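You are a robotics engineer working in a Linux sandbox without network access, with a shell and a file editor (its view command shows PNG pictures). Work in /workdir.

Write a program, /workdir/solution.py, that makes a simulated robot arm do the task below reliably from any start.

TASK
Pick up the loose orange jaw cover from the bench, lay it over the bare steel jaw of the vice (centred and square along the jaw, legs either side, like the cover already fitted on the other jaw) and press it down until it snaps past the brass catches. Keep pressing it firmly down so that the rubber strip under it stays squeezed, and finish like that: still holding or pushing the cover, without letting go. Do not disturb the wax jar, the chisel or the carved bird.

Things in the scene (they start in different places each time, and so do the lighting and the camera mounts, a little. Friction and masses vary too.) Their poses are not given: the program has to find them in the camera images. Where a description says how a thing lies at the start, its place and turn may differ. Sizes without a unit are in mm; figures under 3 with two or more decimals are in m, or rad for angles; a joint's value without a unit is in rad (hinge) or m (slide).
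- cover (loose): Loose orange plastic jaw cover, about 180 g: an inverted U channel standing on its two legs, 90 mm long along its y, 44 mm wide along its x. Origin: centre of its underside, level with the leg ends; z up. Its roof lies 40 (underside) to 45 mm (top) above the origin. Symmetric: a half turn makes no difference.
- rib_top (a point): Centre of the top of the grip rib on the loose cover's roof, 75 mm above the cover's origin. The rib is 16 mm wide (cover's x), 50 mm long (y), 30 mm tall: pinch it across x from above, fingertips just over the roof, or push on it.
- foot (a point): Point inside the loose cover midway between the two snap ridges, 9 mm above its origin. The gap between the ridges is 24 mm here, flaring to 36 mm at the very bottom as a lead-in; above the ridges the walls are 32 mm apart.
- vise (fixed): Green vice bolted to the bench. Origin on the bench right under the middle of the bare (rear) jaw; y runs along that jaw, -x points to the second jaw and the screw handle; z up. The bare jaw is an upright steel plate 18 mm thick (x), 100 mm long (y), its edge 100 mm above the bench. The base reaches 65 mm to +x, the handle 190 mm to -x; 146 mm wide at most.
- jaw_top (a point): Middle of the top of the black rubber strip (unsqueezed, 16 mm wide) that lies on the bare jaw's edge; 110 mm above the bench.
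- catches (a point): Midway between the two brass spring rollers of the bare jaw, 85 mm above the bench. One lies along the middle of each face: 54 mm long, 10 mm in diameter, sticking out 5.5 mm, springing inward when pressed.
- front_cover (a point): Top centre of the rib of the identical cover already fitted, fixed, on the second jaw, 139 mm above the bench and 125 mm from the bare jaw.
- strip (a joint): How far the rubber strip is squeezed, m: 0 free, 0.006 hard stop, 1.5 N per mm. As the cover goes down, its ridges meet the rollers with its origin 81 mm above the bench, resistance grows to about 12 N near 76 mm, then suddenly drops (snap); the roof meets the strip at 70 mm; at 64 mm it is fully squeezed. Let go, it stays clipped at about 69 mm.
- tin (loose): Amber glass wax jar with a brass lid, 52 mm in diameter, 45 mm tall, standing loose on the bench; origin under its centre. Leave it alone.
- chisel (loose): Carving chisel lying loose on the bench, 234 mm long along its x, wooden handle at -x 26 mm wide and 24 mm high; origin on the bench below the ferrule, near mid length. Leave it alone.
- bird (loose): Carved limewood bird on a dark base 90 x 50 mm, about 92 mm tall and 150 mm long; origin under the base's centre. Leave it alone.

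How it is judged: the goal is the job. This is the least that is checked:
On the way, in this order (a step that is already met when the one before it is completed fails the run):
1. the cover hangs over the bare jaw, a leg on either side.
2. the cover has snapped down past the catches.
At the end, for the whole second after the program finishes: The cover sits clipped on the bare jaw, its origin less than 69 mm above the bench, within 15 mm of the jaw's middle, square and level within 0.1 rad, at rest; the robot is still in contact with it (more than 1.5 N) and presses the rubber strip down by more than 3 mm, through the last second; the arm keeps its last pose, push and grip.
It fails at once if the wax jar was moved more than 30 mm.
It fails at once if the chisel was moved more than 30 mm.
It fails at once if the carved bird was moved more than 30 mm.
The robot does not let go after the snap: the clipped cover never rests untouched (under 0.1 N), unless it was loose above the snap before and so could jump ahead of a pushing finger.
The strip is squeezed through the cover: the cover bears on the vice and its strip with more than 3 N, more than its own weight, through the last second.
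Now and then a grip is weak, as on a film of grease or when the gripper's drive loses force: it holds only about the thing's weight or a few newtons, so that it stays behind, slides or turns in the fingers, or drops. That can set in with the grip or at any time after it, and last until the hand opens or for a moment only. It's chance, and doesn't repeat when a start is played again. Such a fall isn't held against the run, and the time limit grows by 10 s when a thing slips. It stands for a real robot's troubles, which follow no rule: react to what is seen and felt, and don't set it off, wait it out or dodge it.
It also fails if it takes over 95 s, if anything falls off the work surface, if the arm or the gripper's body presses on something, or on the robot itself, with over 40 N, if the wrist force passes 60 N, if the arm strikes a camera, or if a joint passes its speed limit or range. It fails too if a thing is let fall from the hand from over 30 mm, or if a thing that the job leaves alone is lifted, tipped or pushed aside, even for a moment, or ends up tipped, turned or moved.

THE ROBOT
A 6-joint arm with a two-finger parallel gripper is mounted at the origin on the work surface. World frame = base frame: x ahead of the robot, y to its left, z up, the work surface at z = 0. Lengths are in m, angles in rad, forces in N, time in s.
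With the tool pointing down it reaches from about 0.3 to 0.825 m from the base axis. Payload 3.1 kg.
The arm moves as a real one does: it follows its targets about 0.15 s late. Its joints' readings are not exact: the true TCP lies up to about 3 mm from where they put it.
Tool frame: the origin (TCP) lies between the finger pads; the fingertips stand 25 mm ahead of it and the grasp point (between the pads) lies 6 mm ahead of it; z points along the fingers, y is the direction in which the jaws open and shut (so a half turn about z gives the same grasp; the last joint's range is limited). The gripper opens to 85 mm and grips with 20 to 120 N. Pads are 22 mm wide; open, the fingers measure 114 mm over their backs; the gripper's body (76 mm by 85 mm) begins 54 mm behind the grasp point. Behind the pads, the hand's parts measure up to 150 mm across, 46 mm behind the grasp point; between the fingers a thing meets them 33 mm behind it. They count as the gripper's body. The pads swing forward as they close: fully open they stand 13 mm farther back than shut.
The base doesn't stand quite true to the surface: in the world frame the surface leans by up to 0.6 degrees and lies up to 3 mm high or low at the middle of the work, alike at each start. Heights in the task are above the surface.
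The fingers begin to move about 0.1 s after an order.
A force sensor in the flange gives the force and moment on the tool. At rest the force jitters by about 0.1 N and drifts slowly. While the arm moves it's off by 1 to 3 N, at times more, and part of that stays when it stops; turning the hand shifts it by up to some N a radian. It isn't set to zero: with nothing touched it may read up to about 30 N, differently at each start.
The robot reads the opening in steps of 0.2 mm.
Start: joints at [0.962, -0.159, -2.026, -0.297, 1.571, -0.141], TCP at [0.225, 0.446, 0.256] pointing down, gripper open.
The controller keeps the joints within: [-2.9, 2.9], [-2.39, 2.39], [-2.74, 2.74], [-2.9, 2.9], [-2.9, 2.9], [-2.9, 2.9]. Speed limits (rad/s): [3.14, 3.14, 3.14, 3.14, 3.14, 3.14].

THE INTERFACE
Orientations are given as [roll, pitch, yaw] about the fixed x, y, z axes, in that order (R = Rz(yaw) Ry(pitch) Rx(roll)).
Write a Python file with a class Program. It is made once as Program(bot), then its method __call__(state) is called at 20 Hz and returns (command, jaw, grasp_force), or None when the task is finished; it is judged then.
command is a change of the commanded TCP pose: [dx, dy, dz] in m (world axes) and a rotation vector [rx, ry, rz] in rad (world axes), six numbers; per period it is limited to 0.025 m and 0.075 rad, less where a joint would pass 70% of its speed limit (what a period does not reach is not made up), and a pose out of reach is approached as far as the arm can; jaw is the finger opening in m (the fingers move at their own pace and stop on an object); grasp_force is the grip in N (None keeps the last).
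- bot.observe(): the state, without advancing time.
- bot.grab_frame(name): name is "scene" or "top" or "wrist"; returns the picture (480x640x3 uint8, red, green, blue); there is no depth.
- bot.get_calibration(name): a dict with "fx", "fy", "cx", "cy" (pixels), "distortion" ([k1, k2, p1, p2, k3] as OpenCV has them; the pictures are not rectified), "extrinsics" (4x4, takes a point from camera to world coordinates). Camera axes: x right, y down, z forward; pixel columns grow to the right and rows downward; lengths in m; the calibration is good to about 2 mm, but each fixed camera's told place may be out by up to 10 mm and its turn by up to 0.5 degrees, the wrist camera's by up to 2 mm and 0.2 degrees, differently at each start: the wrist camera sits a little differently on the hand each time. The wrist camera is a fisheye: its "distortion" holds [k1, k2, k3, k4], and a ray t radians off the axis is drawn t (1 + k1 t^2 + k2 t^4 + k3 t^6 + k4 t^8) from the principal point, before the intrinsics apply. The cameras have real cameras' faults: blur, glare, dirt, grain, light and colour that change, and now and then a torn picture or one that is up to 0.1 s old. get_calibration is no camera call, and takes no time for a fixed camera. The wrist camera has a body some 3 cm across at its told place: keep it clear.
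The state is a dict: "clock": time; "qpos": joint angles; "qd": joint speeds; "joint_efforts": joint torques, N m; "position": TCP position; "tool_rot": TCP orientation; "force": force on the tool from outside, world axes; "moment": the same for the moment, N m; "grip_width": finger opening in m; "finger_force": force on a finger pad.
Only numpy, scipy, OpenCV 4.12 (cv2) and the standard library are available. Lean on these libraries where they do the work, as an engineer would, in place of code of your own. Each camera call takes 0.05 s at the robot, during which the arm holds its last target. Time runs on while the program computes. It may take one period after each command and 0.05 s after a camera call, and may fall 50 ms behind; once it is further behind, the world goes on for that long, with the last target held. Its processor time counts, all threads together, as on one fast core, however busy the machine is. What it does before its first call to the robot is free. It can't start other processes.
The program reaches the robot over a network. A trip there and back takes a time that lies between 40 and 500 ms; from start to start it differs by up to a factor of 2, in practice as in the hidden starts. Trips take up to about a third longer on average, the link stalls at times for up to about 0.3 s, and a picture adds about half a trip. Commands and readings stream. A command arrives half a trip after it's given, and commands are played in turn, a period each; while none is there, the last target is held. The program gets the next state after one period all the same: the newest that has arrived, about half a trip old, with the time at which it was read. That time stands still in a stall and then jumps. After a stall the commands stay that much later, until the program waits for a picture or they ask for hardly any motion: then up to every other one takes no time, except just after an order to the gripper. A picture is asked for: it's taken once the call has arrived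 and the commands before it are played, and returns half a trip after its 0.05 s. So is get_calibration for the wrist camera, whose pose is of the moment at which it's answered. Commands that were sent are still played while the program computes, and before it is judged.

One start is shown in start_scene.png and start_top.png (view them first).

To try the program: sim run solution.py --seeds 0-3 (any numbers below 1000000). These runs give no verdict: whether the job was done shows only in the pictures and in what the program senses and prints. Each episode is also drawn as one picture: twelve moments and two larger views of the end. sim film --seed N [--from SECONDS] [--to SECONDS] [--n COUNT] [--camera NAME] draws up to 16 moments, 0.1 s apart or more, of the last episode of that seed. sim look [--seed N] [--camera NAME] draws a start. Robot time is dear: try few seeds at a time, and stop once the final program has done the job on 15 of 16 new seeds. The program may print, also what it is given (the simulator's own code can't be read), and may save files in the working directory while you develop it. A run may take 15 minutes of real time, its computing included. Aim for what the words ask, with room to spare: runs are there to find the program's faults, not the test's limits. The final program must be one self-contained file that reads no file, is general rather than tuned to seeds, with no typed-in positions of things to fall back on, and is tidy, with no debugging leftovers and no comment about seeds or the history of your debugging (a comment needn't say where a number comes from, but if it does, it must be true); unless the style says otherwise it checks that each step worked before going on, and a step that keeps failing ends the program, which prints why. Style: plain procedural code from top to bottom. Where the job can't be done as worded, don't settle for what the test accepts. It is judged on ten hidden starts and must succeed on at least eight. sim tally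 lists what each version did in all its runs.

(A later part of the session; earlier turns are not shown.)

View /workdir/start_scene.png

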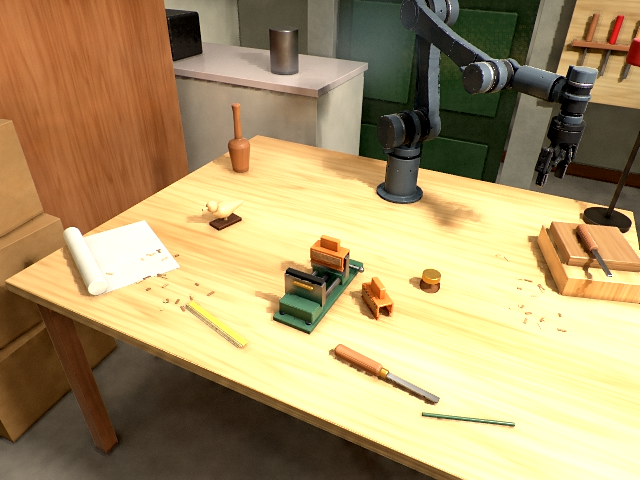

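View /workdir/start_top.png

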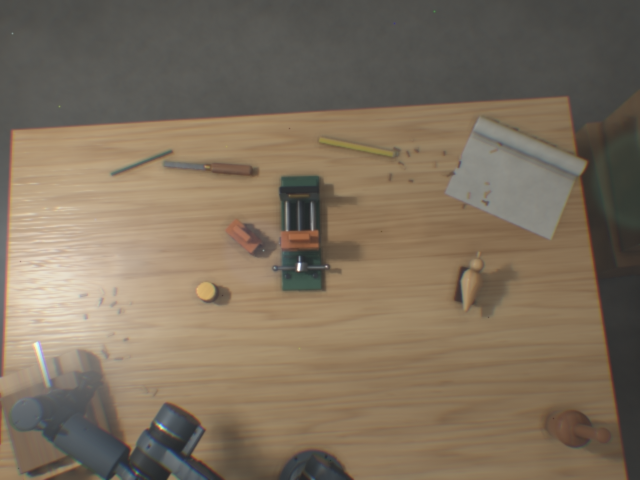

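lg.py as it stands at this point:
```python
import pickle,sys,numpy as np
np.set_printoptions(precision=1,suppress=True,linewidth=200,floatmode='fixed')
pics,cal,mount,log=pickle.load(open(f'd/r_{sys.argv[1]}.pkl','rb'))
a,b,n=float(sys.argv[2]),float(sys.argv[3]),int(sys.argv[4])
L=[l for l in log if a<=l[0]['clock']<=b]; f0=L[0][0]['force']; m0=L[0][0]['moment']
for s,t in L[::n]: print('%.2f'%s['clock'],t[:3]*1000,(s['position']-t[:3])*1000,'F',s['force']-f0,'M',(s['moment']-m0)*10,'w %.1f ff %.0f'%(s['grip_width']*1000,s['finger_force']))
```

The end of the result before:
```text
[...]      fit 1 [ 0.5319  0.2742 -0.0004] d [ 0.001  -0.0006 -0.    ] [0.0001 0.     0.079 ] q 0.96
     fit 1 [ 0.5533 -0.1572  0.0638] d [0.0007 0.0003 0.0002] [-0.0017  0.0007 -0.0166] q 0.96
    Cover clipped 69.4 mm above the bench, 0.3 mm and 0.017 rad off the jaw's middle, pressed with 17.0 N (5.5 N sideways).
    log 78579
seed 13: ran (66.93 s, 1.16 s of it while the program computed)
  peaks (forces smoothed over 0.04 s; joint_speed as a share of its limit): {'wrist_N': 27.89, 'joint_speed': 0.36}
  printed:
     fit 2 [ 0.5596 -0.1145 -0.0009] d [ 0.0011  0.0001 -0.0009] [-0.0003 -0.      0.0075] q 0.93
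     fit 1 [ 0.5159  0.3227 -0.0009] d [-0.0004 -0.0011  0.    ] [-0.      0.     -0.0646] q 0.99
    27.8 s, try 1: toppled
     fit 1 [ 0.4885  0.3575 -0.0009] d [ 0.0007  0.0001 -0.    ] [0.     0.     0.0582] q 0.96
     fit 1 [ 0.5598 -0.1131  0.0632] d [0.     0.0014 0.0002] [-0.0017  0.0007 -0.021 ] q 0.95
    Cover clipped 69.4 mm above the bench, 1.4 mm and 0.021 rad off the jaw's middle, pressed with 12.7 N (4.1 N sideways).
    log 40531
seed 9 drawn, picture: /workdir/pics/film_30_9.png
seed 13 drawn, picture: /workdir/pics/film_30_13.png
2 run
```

```bash
cd /workdir; python3 lg.py 40531 37 48 6;echo; python3 lg.py 40531 54 67 5; echo; python3 lg.py 78579 35 42 5; python3 lg.py 78579 47 60 6
```

```text
37.00 [476.3 339.7 181.2] [-30.9 -44.5  -0.0] F [0.0 0.0 0.0] M [0.0 0.0 0.0] w 30.1 ff 0
37.34 [488.5 357.5 180.3] [-39.0 -58.3  -2.7] F [-0.8 -0.4 -0.1] M [-0.4  0.3 -0.1] w 30.1 ff 0
37.63 [488.5 357.5 146.6] [-13.9 -27.3  33.1] F [-0.3  1.4 -0.1] M [ 0.5 -0.4  0.1] w 30.1 ff 0
37.94 [488.5 357.5 112.9] [-1.3 -4.6 67.7] F [-0.4  0.7 -0.0] M [ 0.2 -0.5  0.2] w 30.1 ff 0
38.19 [488.5 357.5 102.6] [ 2.4  1.1 70.4] F [-0.6 -0.3  1.7] M [-0.0 -0.5  0.4] w 30.1 ff 0
38.52 [488.5 357.5  80.3] [ 1.9  1.1 47.9] F [-0.6 -0.2  0.3] M [-0.3 -0.2  0.5] w 30.1 ff 0
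38.83 [488.5 357.5  74.1] [ 1.1  0.6 36.3] F [-0.5 -0.4  1.0] M [-0.2 -0.2  0.4] w 30.1 ff 0
39.13 [488.5 357.5  74.1] [ 0.3  0.1 15.7] F [-0.7 -0.6  0.3] M [-0.2 -0.2  0.3] w 30.1 ff 0
39.37 [488.5 357.5  74.1] [ 0.1 -0.0  2.3] F [-0.6  0.8 -0.3] M [-0.2 -0.2  0.4] w 30.1 ff 0
39.63 [488.5 357.5  74.1] [0.3 0.1 0.2] F [-0.7  0.2  0.3] M [-0.1 -0.1  0.2] w 30.1 ff 0
40.04 [488.5 357.5  73.2] [0.3 0.1 0.9] F [-1.0  0.1  0.2] M [-0.2 -0.4  0.3] w 30.1 ff 0
40.34 [488.5 357.5  72.3] [0.2 0.1 1.8] F [-0.9  0.2  0.6] M [-0.1 -0.3  0.4] w 30.1 ff 0
40.63 [488.5 357.5  71.4] [0.0 0.4 1.9] F [-0.6 -0.4  0.2] M [-0.2 -0.3  0.5] w 30.1 ff 0
40.92 [488.5 357.5  70.5] [0.0 0.4 2.2] F [-0.0  0.2  0.4] M [-0.2 -0.2  0.5] w 30.1 ff 0
41.14 [488.5 357.5  69.6] [-0.0  0.4  2.4] F [-0.1  0.6  0.3] M [-0.2 -0.4  0.5] w 30.1 ff 0
41.49 [488.5 357.5  68.7] [-0.0  0.5  2.3] F [-0.1  0.3 -0.2] M [-0.2 -0.2  0.4] w 30.1 ff 0
41.82 [488.5 357.5  67.8] [-0.1  0.5  2.2] F [-0.5 -0.1  0.4] M [-0.2 -0.3  0.6] w 30.1 ff 0
42.13 [488.5 357.5  66.9] [-0.1  0.5  2.2] F [0.2 1.0 0.4] M [-0.2 -0.2  0.3] w 30.1 ff 0
42.40 [488.5 357.5  66.0] [-0.1  0.5  2.3] F [-0.2  0.5  0.5] M [-0.2 -0.2  0.3] w 30.1 ff 0
42.70 [488.5 357.5  65.1] [-0.1  0.5  2.3] F [-0.6  0.4  0.4] M [-0.3 -0.1  0.3] w 30.1 ff 0
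42.99 [488.5 357.5  69.0] [ 0.2  0.6 -2.0] F [-1.8 -0.6  3.8] M [-2.4  2.8  0.4] w 30.1 ff 2
43.33 [488.5 357.5  69.0] [ 0.7  0.9 -2.1] F [-3.2 -1.5  8.1] M [-3.6  5.4  0.3] w 30.1 ff 4
43.64 [488.5 357.5  69.0] [ 1.1  1.1 -2.1] F [-3.3 -1.3 10.7] M [-3.8  6.5  0.3] w 30.1 ff 5
43.93 [488.5 357.5  69.0] [ 0.6  1.8 -1.2] F [2.2 1.1 7.9] M [ 3.4 -5.7  0.2] w 15.0 ff 64
44.24 [488.5 357.5  69.0] [ 0.6  1.7 -1.2] F [2.2 1.9 7.9] M [ 3.9 -6.5  0.5] w 15.0 ff 64
45.28 [488.5 357.5  73.3] [ 0.6  1.6 -5.6] F [1.3 0.5 9.2] M [ 1.5 -3.1  0.2] w 15.0 ff 64
45.56 [488.5 357.5  86.5] [  0.6   1.6 -18.7] F [0.9 0.6 8.7] M [ 1.5 -3.2  0.1] w 15.0 ff 64
45.87 [488.5 357.5  89.0] [ -0.4   1.1 -21.2] F [1.5 0.6 3.5] M [ 1.5 -3.8  0.6] w 15.0 ff 62
46.17 [488.5 357.5  89.0] [ -2.8  -1.1 -11.1] F [-0.1 -0.2 -2.9] M [-0.1 -0.1  0.4] w 15.0 ff 58
46.48 [488.5 357.5  89.0] [-0.4 -0.2 -1.1] F [-0.0 -0.0 -1.7] M [-0.1 -0.2  0.5] w 15.0 ff 58
46.77 [488.5 357.5  89.0] [ 0.0  0.1 -0.3] F [-0.1 -0.3 -2.1] M [-0.2 -0.3  0.7] w 15.0 ff 58
47.83 [488.5 357.5 113.3] [  0.2   0.2 -24.3] F [ 0.0 -0.1 -2.0] M [-0.1 -0.3  0.5] w 15.0 ff 58

54.02 [ 558.9 -114.4  184.7] [ 0.1 -0.0  2.5] F [0.0 0.0 0.0] M [0.0 0.0 0.0] w 15.0 ff 58
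54.27 [ 558.9 -114.4  180.7] [ 0.1 -0.1  6.4] F [-0.1  0.4 -0.1] M [ 0.1  0.0 -0.0] w 15.0 ff 58
54.53 [ 558.9 -114.4  176.7] [ 0.2 -0.1 10.0] F [-0.3  0.5  0.1] M [ 0.1 -0.1 -0.1] w 15.0 ff 58
54.77 [ 558.9 -114.4  172.7] [ 0.1 -0.1 10.4] F [-1.1 -0.9 -0.7] M [ 0.2  0.0 -0.2] w 15.0 ff 58
54.99 [ 558.9 -114.4  168.7] [ 0.1 -0.1 11.6] F [-1.9 -0.6  0.7] M [-0.1  0.2 -0.2] w 15.0 ff 58
55.28 [ 558.9 -114.4  164.7] [ 0.1 -0.1 11.0] F [-0.5 -1.1 -0.4] M [ 0.3  0.1 -0.1] w 15.0 ff 58
55.52 [ 558.9 -114.4  160.7] [ 0.1 -0.1 11.4] F [-1.1 -0.8 -0.2] M [ 0.1  0.1 -0.1] w 15.0 ff 58
55.74 [ 558.9 -114.4  156.7] [ 0.1 -0.1 11.8] F [-1.5 -0.3  0.2] M [-0.1  0.1 -0.2] w 15.0 ff 58
56.02 [ 558.9 -114.4  153.8] [ 0.1 -0.1 10.2] F [-0.9 -0.3  0.1] M [-0.1  0.1 -0.0] w 15.0 ff 58
56.28 [ 558.9 -114.4  152.5] [ 0.1 -0.1  7.3] F [-0.5 -0.2  0.1] M [ 0.0  0.0 -0.1] w 15.0 ff 58
56.51 [ 558.9 -114.4  151.3] [ 0.1 -0.1  5.0] F [-1.0 -0.7  0.6] M [-0.1  0.1 -0.3] w 15.0 ff 58
56.74 [ 558.9 -114.4  150.0] [ 0.1 -0.1  3.8] F [-0.5 -0.8 -0.0] M [ 0.3 -0.0  0.0] w 15.0 ff 58
56.99 [ 558.9 -114.4  148.8] [ 0.0 -0.2  3.7] F [-2.4 -0.6  1.7] M [-0.1  2.6  0.1] w 15.0 ff 58
57.25 [ 558.9 -114.4  147.5] [0.1 0.2 3.8] F [-4.9 -0.2  4.5] M [ 1.4 10.6  0.4] w 15.0 ff 58
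57.52 [ 558.8 -114.4  146.3] [0.3 0.1 3.9] F [-6.0  0.7  6.4] M [ 2.2 13.1  0.3] w 15.0 ff 58
57.77 [ 558.7 -114.4  145.0] [0.7 0.0 4.5] F [-6.6  0.5  7.8] M [ 2.4 14.3  0.4] w 15.0 ff 59
58.02 [ 558.6 -114.4  143.8] [ 1.1 -0.1  5.1] F [-7.3  0.5  9.6] M [ 2.6 15.4  0.3] w 15.0 ff 60
58.23 [ 558.5 -114.4  142.5] [ 1.5 -0.1  5.8] F [-7.1  0.6 10.8] M [ 2.6 14.8  0.2] w 15.0 ff 60
58.50 [ 558.4 -114.4  141.3] [ 1.2 -0.0  5.0] F [-5.2 -0.6  6.0] M [0.4 9.2 0.2] w 15.0 ff 59
58.74 [ 558.4 -114.4  140.0] [0.3 0.4 3.4] F [-2.0 -0.7 -0.2] M [ 0.3  0.6 -0.2] w 14.9 ff 61
58.95 [ 558.4 -114.4  138.8] [0.4 0.3 4.0] F [-0.9 -0.3 -0.1] M [ 0.1  0.1 -0.1] w 14.9 ff 61
59.23 [ 558.4 -114.4  137.5] [0.3 0.4 4.0] F [-1.2 -0.8  1.2] M [ 0.4  1.3 -0.3] w 14.9 ff 61
59.52 [ 558.4 -114.4  136.3] [0.3 0.4 3.9] F [-2.5  0.5  3.4] M [ 0.8  3.5 -0.3] w 14.9 ff 61
59.69 [ 558.4 -114.4  135.0] [0.4 0.3 4.4] F [-3.1  0.1  4.3] M [ 1.0  4.9 -0.3] w 14.9 ff 62
60.02 [ 558.3 -114.4  134.5] [0.4 0.3 3.3] F [-4.3 -0.1  7.2] M [ 1.7  7.2 -0.3] w 14.9 ff 62
60.28 [ 558.3 -114.4  134.1] [0.5 0.3 2.5] F [-6.0  0.5  8.3] M [ 2.5 10.1 -0.4] w 14.9 ff 62
60.49 [ 558.1 -114.4  133.8] [0.8 0.3 2.5] F [-14.0   2.6  17.0] M [ 6.9 26.0 -0.6] w 14.9 ff 63
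60.77 [ 557.8 -114.4  133.8] [1.1 0.3 2.4] F [-18.1   3.7  21.4] M [ 8.7 34.7 -0.6] w 14.9 ff 64
61.00 [ 557.5 -114.4  134.0] [1.4 0.3 2.3] F [-19.2   3.5  22.4] M [ 9.2 37.1 -0.6] w 14.9 ff 64
61.23 [ 557.2 -114.3  134.1] [1.7 0.2 2.1] F [-19.0   3.9  23.0] M [ 9.0 36.7 -0.7] w 14.9 ff 64
61.50 [ 556.9 -114.3  134.3] [2.0 0.2 1.9] F [-18.0   3.8  23.8] M [ 8.6 35.0 -0.8] w 14.9 ff 64
61.77 [ 556.6 -114.2  134.5] [2.3 0.2 1.7] F [-16.9   3.1  24.4] M [ 8.0 32.6 -0.7] w 14.9 ff 64
61.96 [ 556.3 -114.2  134.8] [2.5 0.2 1.5] F [-15.9   2.9  24.9] M [ 7.5 30.8 -0.5] w 15.0 ff 64
62.23 [ 556.0 -114.2  135.0] [2.8 0.2 1.2] F [-14.5   2.2  25.8] M [ 6.7 28.1 -0.6] w 15.0 ff 65
62.52 [ 555.7 -114.2  135.3] [3.1 0.2 0.9] F [-12.8   2.0  25.7] M [ 5.9 24.7 -0.6] w 15.0 ff 65
62.78 [ 555.4 -114.2  135.5] [3.2 0.2 0.8] F [-7.8  0.5 21.5] M [ 2.8 13.7 -0.5] w 15.0 ff 64
62.97 [ 555.4 -114.2  135.5] [3.1 0.2 0.8] F [-4.4 -0.2 18.5] M [ 1.2  7.1 -0.5] w 15.0 ff 64
63.20 [ 555.4 -114.2  135.5] [3.1 0.2 0.9] F [ 0.1 -1.2 15.4] M [-0.6 -1.6 -0.5] w 15.0 ff 63
63.50 [ 555.4 -114.2  135.5] [3.0 0.2 0.9] F [ 3.1 -1.9 13.0] M [-2.3 -8.0 -0.7] w 15.0 ff 63
63.78 [ 555.4 -114.2  135.5] [3.0 0.2 0.9] F [ 3.2 -1.9 12.9] M [-2.3 -8.3 -0.7] w 15.0 ff 63
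64.03 [ 555.4 -114.2  135.5] [3.0 0.2 0.9] F [ 3.2 -2.0 12.8] M [-2.1 -8.1 -0.5] w 15.0 ff 63
64.26 [ 555.4 -114.2  135.5] [3.0 0.2 0.9] F [ 3.6 -1.7 12.8] M [-2.2 -8.2 -0.8] w 15.0 ff 63

35.04 [531.9 274.2 177.8] [-25.2 -35.7   3.3] F [0.0 0.0 0.0] M [0.0 0.0 0.0] w 30.1 ff 0
35.28 [531.9 274.2 146.9] [-5.8 -8.8 33.7] F [0.8 1.4 0.4] M [ 0.3 -0.5  0.1] w 30.1 ff 0
35.51 [531.9 274.2 116.0] [-0.7 -0.5 61.8] F [0.2 0.4 0.4] M [-0.1  0.2 -0.1] w 30.1 ff 0
35.78 [531.9 274.2 109.0] [ 2.5  1.1 42.6] F [0.3 2.3 1.0] M [ 0.0 -0.0 -0.2] w 30.1 ff 0
36.03 [531.9 274.2  91.6] [ 1.9  0.8 29.0] F [0.8 1.2 0.1] M [ 0.2 -0.1  0.1] w 30.1 ff 0
36.28 [531.9 274.2  76.2] [ 1.2  0.6 33.9] F [0.6 1.2 1.3] M [ 0.2  0.0 -0.0] w 30.1 ff 0
36.45 [531.9 274.2  74.6] [ 0.7  0.4 24.8] F [-0.2  0.6  0.5] M [ 0.1 -0.0 -0.2] w 30.1 ff 0
36.79 [531.9 274.2  74.6] [0.1 0.2 3.0] F [0.7 0.9 0.0] M [ 0.0  0.0 -0.0] w 30.1 ff 0
37.03 [531.9 274.2  74.6] [0.4 0.3 0.4] F [0.6 1.4 0.5] M [ 0.1  0.0 -0.1] w 30.1 ff 0
37.27 [531.9 274.2  74.3] [0.2 0.6 0.4] F [0.4 1.3 0.7] M [ 0.1  0.0 -0.1] w 30.1 ff 0
37.54 [531.9 274.2  73.5] [0.2 0.6 1.1] F [0.7 1.6 1.0] M [ 0.1  0.1 -0.2] w 30.1 ff 0
37.78 [531.9 274.2  72.8] [0.1 0.6 1.4] F [1.0 1.6 0.6] M [ 0.2 -0.1 -0.1] w 30.1 ff 0
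38.03 [531.9 274.2  72.0] [0.2 0.6 1.5] F [1.0 1.2 0.6] M [ 0.1  0.1 -0.0] w 30.1 ff 0
38.26 [531.9 274.2  71.3] [0.1 0.7 1.6] F [0.6 1.5 0.7] M [ 0.0  0.1 -0.1] w 30.1 ff 0
38.54 [531.9 274.2  70.5] [0.1 0.7 1.5] F [0.7 0.9 0.1] M [ 0.1 -0.1 -0.0] w 30.1 ff 0
38.80 [531.9 274.2  69.8] [0.1 0.7 1.4] F [0.7 0.9 0.4] M [ 0.2 -0.1 -0.1] w 30.1 ff 0
39.05 [531.9 274.2  69.0] [0.1 0.7 1.4] F [0.8 1.5 0.5] M [ 0.1 -0.2 -0.0] w 30.1 ff 0
39.30 [531.9 274.2  68.3] [0.1 0.7 1.4] F [1.1 1.3 0.2] M [ 0.1 -0.0 -0.1] w 30.1 ff 0
39.52 [531.9 274.2  67.5] [0.1 0.7 1.5] F [0.7 1.2 0.7] M [ 0.1  0.0 -0.1] w 30.1 ff 0
39.78 [531.9 274.2  66.8] [0.1 0.7 1.5] F [1.0 1.1 0.3] M [ 0.2  0.1 -0.0] w 30.1 ff 0
40.04 [531.9 274.2  66.0] [0.1 0.7 1.5] F [0.7 1.3 0.4] M [ 0.1 -0.0 -0.1] w 30.1 ff 0
40.29 [531.9 274.2  65.3] [0.3 0.8 1.9] F [-1.0  0.3  3.3] M [-1.5  2.7 -0.2] w 30.1 ff 1
40.55 [531.9 274.2  69.2] [ 0.7  1.0 -2.0] F [-2.1  0.2  7.6] M [-2.0  5.5 -0.2] w 30.1 ff 3
40.79 [531.9 274.2  69.2] [ 1.0  1.1 -2.1] F [-2.8  0.0  9.0] M [-2.2  6.4 -0.0] w 30.1 ff 4
41.03 [531.9 274.2  69.2] [ 0.8  2.2 -1.2] F [2.4 2.0 7.6] M [ 2.0 -6.6 -0.1] w 15.0 ff 63
41.28 [531.9 274.2  69.2] [ 0.8  2.2 -1.2] F [2.6 1.9 9.1] M [ 2.7 -5.5  0.0] w 15.0 ff 63
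41.52 [531.9 274.2  69.5] [ 0.8  2.2 -1.5] F [3.0 2.1 8.8] M [ 2.6 -5.5 -0.1] w 15.0 ff 63
47.02 [547.7 -65.1 218.0] [ -4.4 110.4   1.4] F [0.0 0.0 0.0] M [0.0 0.0 0.0] w 14.9 ff 65
47.32 [ 549.9 -112.5  218.0] [-5.3 94.6  1.4] F [ 0.7 -0.2  1.0] M [ 0.1  0.4 -0.0] w 14.9 ff 65
47.62 [ 551.3 -144.3  218.0] [-5.0 69.1  0.8] F [0.1 1.3 1.5] M [ 0.3  0.4 -0.6] w 14.9 ff 65
47.93 [ 551.9 -157.4  218.0] [-3.6 35.0  1.3] F [1.9 1.2 0.5] M [ 0.5  0.6 -0.5] w 14.9 ff 65
48.23 [ 552.0 -157.7  211.3] [-2.6  6.9  8.4] F [0.3 0.8 0.8] M [ 0.4  0.5 -0.8] w 14.9 ff 65
48.52 [ 552.0 -157.7  194.4] [-0.6  0.2 23.4] F [0.3 1.1 1.7] M [ 0.6  0.6 -0.9] w 14.9 ff 65
48.83 [ 552.0 -157.7  187.6] [ 1.5 -0.4 21.4] F [0.7 0.1 0.3] M [ 0.8  0.8 -0.7] w 14.9 ff 65
49.12 [ 552.0 -157.7  187.6] [0.4 0.2 4.8] F [0.6 0.3 0.9] M [ 0.8  0.6 -0.6] w 14.9 ff 65
49.43 [ 552.0 -157.7  187.6] [0.3 0.2 0.3] F [0.3 0.9 0.8] M [ 0.7  0.7 -0.7] w 14.9 ff 65
49.73 [ 552.0 -157.7  184.4] [0.3 0.4 3.3] F [-0.2  0.8  1.0] M [ 0.8  0.7 -0.9] w 14.9 ff 65
50.02 [ 552.0 -157.7  179.6] [0.3 0.3 7.6] F [-0.0  0.9  1.7] M [ 0.7  0.7 -0.8] w 14.9 ff 65
50.33 [ 552.0 -157.7  174.8] [0.2 0.4 8.1] F [0.1 0.7 1.2] M [ 0.7  0.7 -0.8] w 14.9 ff 65
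50.63 [ 552.0 -157.7  170.0] [0.2 0.4 8.2] F [0.2 1.1 1.3] M [ 0.7  0.6 -0.7] w 14.9 ff 65
50.93 [ 552.0 -157.7  165.2] [0.2 0.4 8.3] F [0.1 0.2 0.7] M [ 0.7  0.7 -0.6] w 14.9 ff 65
51.24 [ 552.0 -157.7  160.4] [0.2 0.4 8.2] F [0.3 0.6 0.6] M [ 0.8  0.6 -0.7] w 14.9 ff 65
51.53 [ 552.0 -157.7  155.6] [0.2 0.4 8.4] F [0.3 0.9 1.0] M [ 0.6  0.8 -0.8] w 14.9 ff 65
51.83 [ 552.0 -157.7  153.6] [0.2 0.4 5.6] F [-0.5  1.1  0.7] M [ 0.5  0.6 -0.8] w 14.9 ff 65
52.08 [ 552.0 -157.7  152.1] [0.1 0.3 3.3] F [-1.2 -0.1  2.4] M [ 0.1  4.6 -1.0] w 14.9 ff 65
52.41 [ 551.9 -157.7  150.6] [ 0.3 -0.0  3.3] F [-4.3 -0.3  6.7] M [-0.8 12.8 -1.1] w 14.9 ff 65
52.73 [ 551.8 -157.7  149.1] [ 0.9 -0.2  3.9] F [-5.0  0.5  9.9] M [ 0.8 13.1 -1.3] w 14.9 ff 66
53.02 [ 551.7 -157.7  147.6] [ 1.3 -0.3  4.6] F [-5.1  0.8 11.8] M [ 1.7 13.4 -1.3] w 14.9 ff 66
53.34 [ 551.7 -157.7  146.1] [ 0.8 -0.2  3.4] F [-1.1 -1.4  3.7] M [-3.7  5.9 -1.1] w 14.9 ff 65
53.62 [ 551.7 -157.7  144.6] [-0.5  1.3  0.5] F [ 1.3  0.4 -5.8] M [ 0.4 -1.6 -1.4] w 14.9 ff 64
53.92 [ 551.7 -157.7  143.1] [-0.1  1.3  1.9] F [-1.8  1.6 -5.3] M [ 3.0  4.7 -1.1] w 14.9 ff 64
54.23 [ 551.7 -157.7  141.6] [ 0.1 -0.5  3.2] F [-2.7  1.1 -1.7] M [ 1.9  7.0 -1.5] w 14.9 ff 64
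54.51 [ 551.7 -157.7  140.1] [ 0.7 -0.5  3.9] F [-0.7  0.8  0.4] M [ 0.1  3.3 -0.8] w 14.9 ff 65
54.81 [ 551.7 -157.7  138.6] [ 0.8 -0.0  3.8] F [0.9 0.2 2.2] M [ 0.2 -0.1 -0.9] w 14.9 ff 65
55.12 [ 551.7 -157.7  137.1] [0.8 0.0 3.7] F [ 2.3 -1.3  4.5] M [-1.6 -2.1 -0.8] w 14.9 ff 65
55.43 [ 551.7 -157.7  135.9] [0.8 0.0 3.3] F [ 3.4 -1.9  6.7] M [-2.9 -3.9 -0.7] w 14.9 ff 65
55.73 [ 551.7 -157.7  135.5] [ 0.7 -0.0  2.3] F [ 3.6 -1.4  9.0] M [-3.6 -4.3 -0.6] w 14.9 ff 66
56.01 [ 551.7 -157.7  135.1] [ 0.8 -0.0  2.1] F [-0.1 -0.8 12.7] M [-1.1  2.8 -0.7] w 14.9 ff 66
56.33 [ 551.7 -157.7  135.0] [ 0.8 -0.0  2.1] F [-3.7  0.7 16.0] M [ 1.5 10.1 -0.8] w 14.9 ff 67
56.57 [ 551.7 -157.7  135.0] [ 0.9 -0.0  2.0] F [-5.6  1.5 17.5] M [ 2.6 13.2 -0.8] w 14.9 ff 67
56.91 [ 551.7 -157.7  135.0] [ 0.9 -0.0  2.0] F [-5.5  1.4 17.7] M [ 2.7 13.6 -0.8] w 14.9 ff 67
57.23 [ 551.7 -157.7  135.0] [ 0.9 -0.0  2.0] F [-5.5  1.3 17.9] M [ 2.8 13.6 -0.9] w 14.9 ff 67
57.52 [ 551.7 -157.7  135.0] [ 0.9 -0.0  2.0] F [-5.4  1.4 17.9] M [ 2.8 13.6 -0.9] w 14.9 ff 67
```

```bash
cd /workdir; python3 - <<'E'
import pickle,numpy as np,cv2
np.set_printoptions(precision=3,suppress=True,linewidth=200)
R=[]
for n in ('40531','78579','42699'):
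    pics,cal,m,log=pickle.load(open(f'd/r_{n}.pkl','rb'))
    for l in log[-700::70]+log[-1:]: print(n,round(l[0]['clock'],1),l[1],l[0]['tool_rot'],l[0]['grip_width'],l[0]['qpos'])
    R.append(np.hstack([cv2.resize(p[1][180:380,260:460,::-1],None,fx=3,fy=3,interpolation=cv2.INTER_CUBIC) for p in pics[-3:]]))
cv2.imwrite('m.png',np.vstack(R))
E
python3 lg.py 40531 47.5 54 6
```

View /workdir/m.png

```text
40531 25.9 [0.516 0.323 0.075 4.192 0.    0.739] [-2.092 -0.     0.739] 0.015035999999999999 [ 0.184  0.647 -1.47   0.196  2.4   -0.895]
40531 29.4 [0.577 0.255 0.162 3.79  0.    0.739] [-2.092 -0.001  0.737] 0.030071999999999998 [ 0.076  0.719 -1.16   0.51   2.326 -1.001]
40531 33.9 [0.47  0.265 0.216 3.142 0.    0.684] [-3.141 -0.001  0.739] 0.030071999999999998 [ 0.259 -0.005 -1.813 -0.238  1.571 -0.48 ]
40531 38.5 [0.489 0.357 0.08  3.142 0.    0.713] [ 3.141 -0.002  0.713] 0.030071999999999998 [ 0.515  0.341 -1.886 -0.659  1.571 -0.197]
40531 42.0 [0.489 0.357 0.067 3.142 0.    0.713] [-3.141 -0.001  0.713] 0.030071999999999998 [ 0.516  0.461 -1.929 -0.82   1.571 -0.197]
40531 46.3 [0.489 0.357 0.089 3.142 0.    0.713] [3.141 0.004 0.714] 0.015035999999999999 [ 0.516  0.425 -1.925 -0.775  1.57  -0.198]
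40531 50.5 [0.531 0.074 0.218 3.142 0.    1.14 ] [-3.139 -0.001  0.922] 0.015035999999999999 [ 0.279  0.051 -1.941 -0.42   1.574 -0.643]
40531 54.0 [ 0.559 -0.114  0.185  3.142  0.     1.422] [ 3.141 -0.001  1.422] 0.015035999999999999 [-0.326  0.142 -1.94  -0.511  1.572 -1.748]
40531 57.5 [ 0.559 -0.114  0.146  3.142  0.     1.422] [3.141 0.    1.423] 0.015035999999999999 [-0.325  0.205 -1.987 -0.622  1.571 -1.748]
40531 61.0 [ 0.557 -0.114  0.134  3.142  0.     1.422] [3.138 0.001 1.424] 0.014856999999999999 [-0.325  0.231 -2.006 -0.67   1.571 -1.748]
40531 64.4 [ 0.555 -0.114  0.135  3.142  0.     1.422] [3.136 0.001 1.424] 0.015035999999999999 [-0.325  0.23  -2.009 -0.674  1.571 -1.75 ]
78579 19.8 [0.5   0.307 0.186 3.141 0.    1.476] [-3.141  0.001  1.477] 0.015035999999999999 [ 0.431  0.345 -1.976 -0.749  1.571 -1.046]
78579 23.2 [0.5   0.307 0.075 2.091 0.    0.73 ] [ 2.093 -0.001  0.73 ] 0.015035999999999999 [ 0.737  0.667 -2.004 -1.088  0.522  0.015]
78579 26.8 [0.441 0.372 0.126 2.091 0.    0.73 ] [2.091 0.    0.731] 0.030071999999999998 [ 0.843  0.501 -1.964 -0.703  0.531  0.222]
78579 30.3 [0.418 0.284 0.281 3.142 0.    0.73 ] [ 3.141 -0.001  0.731] 0.030071999999999998 [ 0.457 -0.16  -1.955 -0.225  1.57  -0.274]
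78579 35.7 [0.532 0.274 0.112 3.142 0.    0.733] [ 3.139 -0.006  0.735] 0.030071999999999998 [ 0.359  0.257 -1.872 -0.565  1.57  -0.376]
78579 39.2 [0.532 0.274 0.069 3.142 0.    0.733] [ 3.142 -0.     0.735] 0.030071999999999998 [ 0.359  0.445 -1.952 -0.826  1.571 -0.375]
78579 43.1 [0.532 0.274 0.089 3.142 0.    0.733] [-3.14   0.001  0.735] 0.015035999999999999 [ 0.359  0.402 -1.945 -0.776  1.572 -0.376]
78579 47.1 [ 0.548 -0.082  0.218  3.142  0.     1.564] [-3.14  -0.003  1.324] 0.014856999999999999 [-0.084  0.022 -1.969 -0.418  1.574 -1.408]
78579 50.6 [ 0.552 -0.158  0.17   3.142  0.     1.74 ] [ 3.141 -0.001  1.74 ] 0.014856999999999999 [-0.401  0.166 -1.941 -0.535  1.572 -2.141]
78579 54.1 [ 0.552 -0.158  0.142  3.142  0.     1.74 ] [-3.141  0.001  1.74 ] 0.014856999999999999 [-0.401  0.224 -1.982 -0.635  1.57  -2.14 ]
78579 57.6 [ 0.552 -0.158  0.135  3.142  0.     1.74 ] [3.138 0.002 1.74 ] 0.014856999999999999 [-0.401  0.241 -1.991 -0.665  1.571 -2.141]
42699 19.3 [ 0.616  0.348  0.089  3.142  0.    -0.288] [ 3.14   0.002 -0.293] 0.015035999999999999 [ 0.414  0.654 -1.537 -0.618  1.571  0.707]
42699 23.3 [ 0.63   0.027  0.218  3.142  0.    -1.474] [-3.139 -0.    -1.096] 0.000179 [ 0.095  0.289 -1.661 -0.381  1.572  1.191]
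42699 27.5 [ 0.555  0.259  0.181  3.142  0.    -0.916] [-3.139 -0.007 -1.264] 0.030071999999999998 [ 0.25   0.219 -1.677 -0.328  1.564  1.513]
42699 32.0 [ 0.622  0.211  0.076  3.142  0.    -0.839] [ 3.141  0.    -0.843] 0.030071999999999998 [ 0.22   0.539 -1.736 -0.704  1.571  1.063]
42699 35.5 [ 0.622  0.211  0.067  3.142  0.    -0.839] [ 3.142  0.    -0.842] 0.030071999999999998 [ 0.221  0.574 -1.744 -0.747  1.571  1.063]
42699 40.1 [ 0.622  0.211  0.101  3.142  0.    -0.839] [ 3.142  0.    -0.843] 0.015035999999999999 [ 0.22   0.532 -1.734 -0.696  1.571  1.064]
42699 43.6 [ 0.633 -0.044  0.189  3.142  0.    -1.738] [-3.134 -0.001 -1.742] 0.015035999999999999 [-0.181  0.284 -1.682 -0.402  1.57   1.561]
42699 47.2 [ 0.633 -0.044  0.153  3.142  0.    -1.738] [ 3.141  0.    -1.743] 0.015035999999999999 [-0.181  0.361 -1.762 -0.552  1.571  1.561]
42699 50.7 [ 0.633 -0.044  0.136  3.142  0.    -1.738] [-3.141  0.    -1.743] 0.015035999999999999 [-0.181  0.391 -1.779 -0.599  1.571  1.562]
42699 54.1 [ 0.632 -0.044  0.131  3.142  0.    -1.738] [-3.138 -0.    -1.743] 0.015035999999999999 [-0.181  0.4   -1.786 -0.619  1.571  1.562]
42699 57.6 [ 0.631 -0.044  0.131  3.142  0.    -1.738] [-3.134 -0.    -1.743] 0.015035999999999999 [-0.181  0.399 -1.791 -0.626  1.571  1.562]
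47.58 [488.5 357.5  91.9] [ 0.1  0.2 -2.9] F [0.0 0.0 0.0] M [0.0 0.0 0.0] w 15.0 ff 58
47.92 [488.5 357.5 129.9] [  0.2   0.2 -41.0] F [ 0.1  0.4 -0.1] M [-0.0  0.1 -0.1] w 15.0 ff 58
48.23 [488.5 357.5 185.8] [ -0.3  -0.1 -95.2] F [-0.1  1.2 -1.1] M [-0.2  0.1 -0.3] w 15.0 ff 58
48.52 [488.5 357.5 217.3] [  0.3   0.2 -96.3] F [-0.1  0.5 -1.1] M [-0.1 -0.2 -0.3] w 15.0 ff 58
48.83 [489.4 351.4 218.0] [ -0.3   6.5 -42.9] F [-1.1  1.9 -0.6] M [ 0.1 -0.0 -0.5] w 15.0 ff 58
49.08 [492.8 328.5 218.0] [-3.8 29.4 -8.2] F [-0.5  1.0  0.3] M [ 0.2 -0.0 -0.2] w 15.0 ff 58
49.42 [498.5 290.3 218.0] [-9.1 65.2  1.3] F [-0.2  1.1 -0.4] M [ 0.2  0.2 -0.3] w 15.0 ff 58
49.67 [506.1 239.5 218.0] [-15.2 101.9   1.2] F [-0.4  2.3  0.1] M [-0.0  0.1 -0.3] w 15.0 ff 58
49.99 [515.0 180.0 218.0] [-19.0 125.9   0.2] F [-0.0  1.6 -0.3] M [-0.2  0.0 -0.1] w 15.0 ff 58
50.32 [524.5 116.2 218.0] [-20.8 139.0   0.5] F [0.2 1.5 0.7] M [-0.4 -0.2  0.7] w 15.0 ff 58
50.61 [534.0  52.7 218.0] [-21.8 146.8   0.6] F [-2.0  1.9  0.4] M [-0.4 -0.5  1.4] w 15.0 ff 58
50.88 [542.7  -5.6 218.0] [-24.0 162.3   0.7] F [-0.7  0.8 -1.0] M [-0.5 -0.5  1.8] w 15.0 ff 58
51.23 [550.0 -54.5 218.0] [-20.5 139.6   0.8] F [-1.6  0.8 -1.4] M [-0.8 -0.8  2.9] w 15.0 ff 58
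51.51 [555.3 -90.4 218.0] [-19.7 117.5   0.6] F [-1.1  0.9  1.0] M [-0.9 -1.5  3.4] w 15.0 ff 58
51.83 [ 558.3 -110.5  218.0] [-14.9  79.1   0.0] F [-0.9 -0.3  0.2] M [-0.9 -1.3  4.5] w 15.0 ff 58
52.09 [ 558.9 -114.4  217.0] [-9.9 44.4  1.4] F [-0.5  0.3  0.4] M [-1.1 -1.4  5.1] w 15.0 ff 58
52.43 [ 558.9 -114.4  204.0] [-4.1  9.0 14.9] F [-0.9 -0.3  0.2] M [-1.2 -1.5  5.5] w 15.0 ff 58
52.73 [ 558.9 -114.4  189.4] [-0.3  0.6 28.9] F [-0.6 -0.3 -0.2] M [-1.2 -1.7  5.8] w 15.0 ff 58
53.03 [ 558.9 -114.4  187.1] [ 2.2 -0.4 28.0] F [-1.0 -0.5  1.5] M [-1.3 -1.9  5.6] w 15.0 ff 58
53.32 [ 558.9 -114.4  187.1] [ 0.6  0.2 10.2] F [-0.6 -0.8  0.4] M [-1.2 -1.7  5.8] w 15.0 ff 58
53.62 [ 558.9 -114.4  187.1] [0.3 0.4 0.6] F [-0.3 -0.4  0.3] M [-1.2 -1.7  6.1] w 15.0 ff 58
53.89 [ 558.9 -114.4  186.3] [0.2 0.0 0.9] F [-0.0 -0.3  0.3] M [-1.2 -1.7  5.9] w 15.0 ff 58
```

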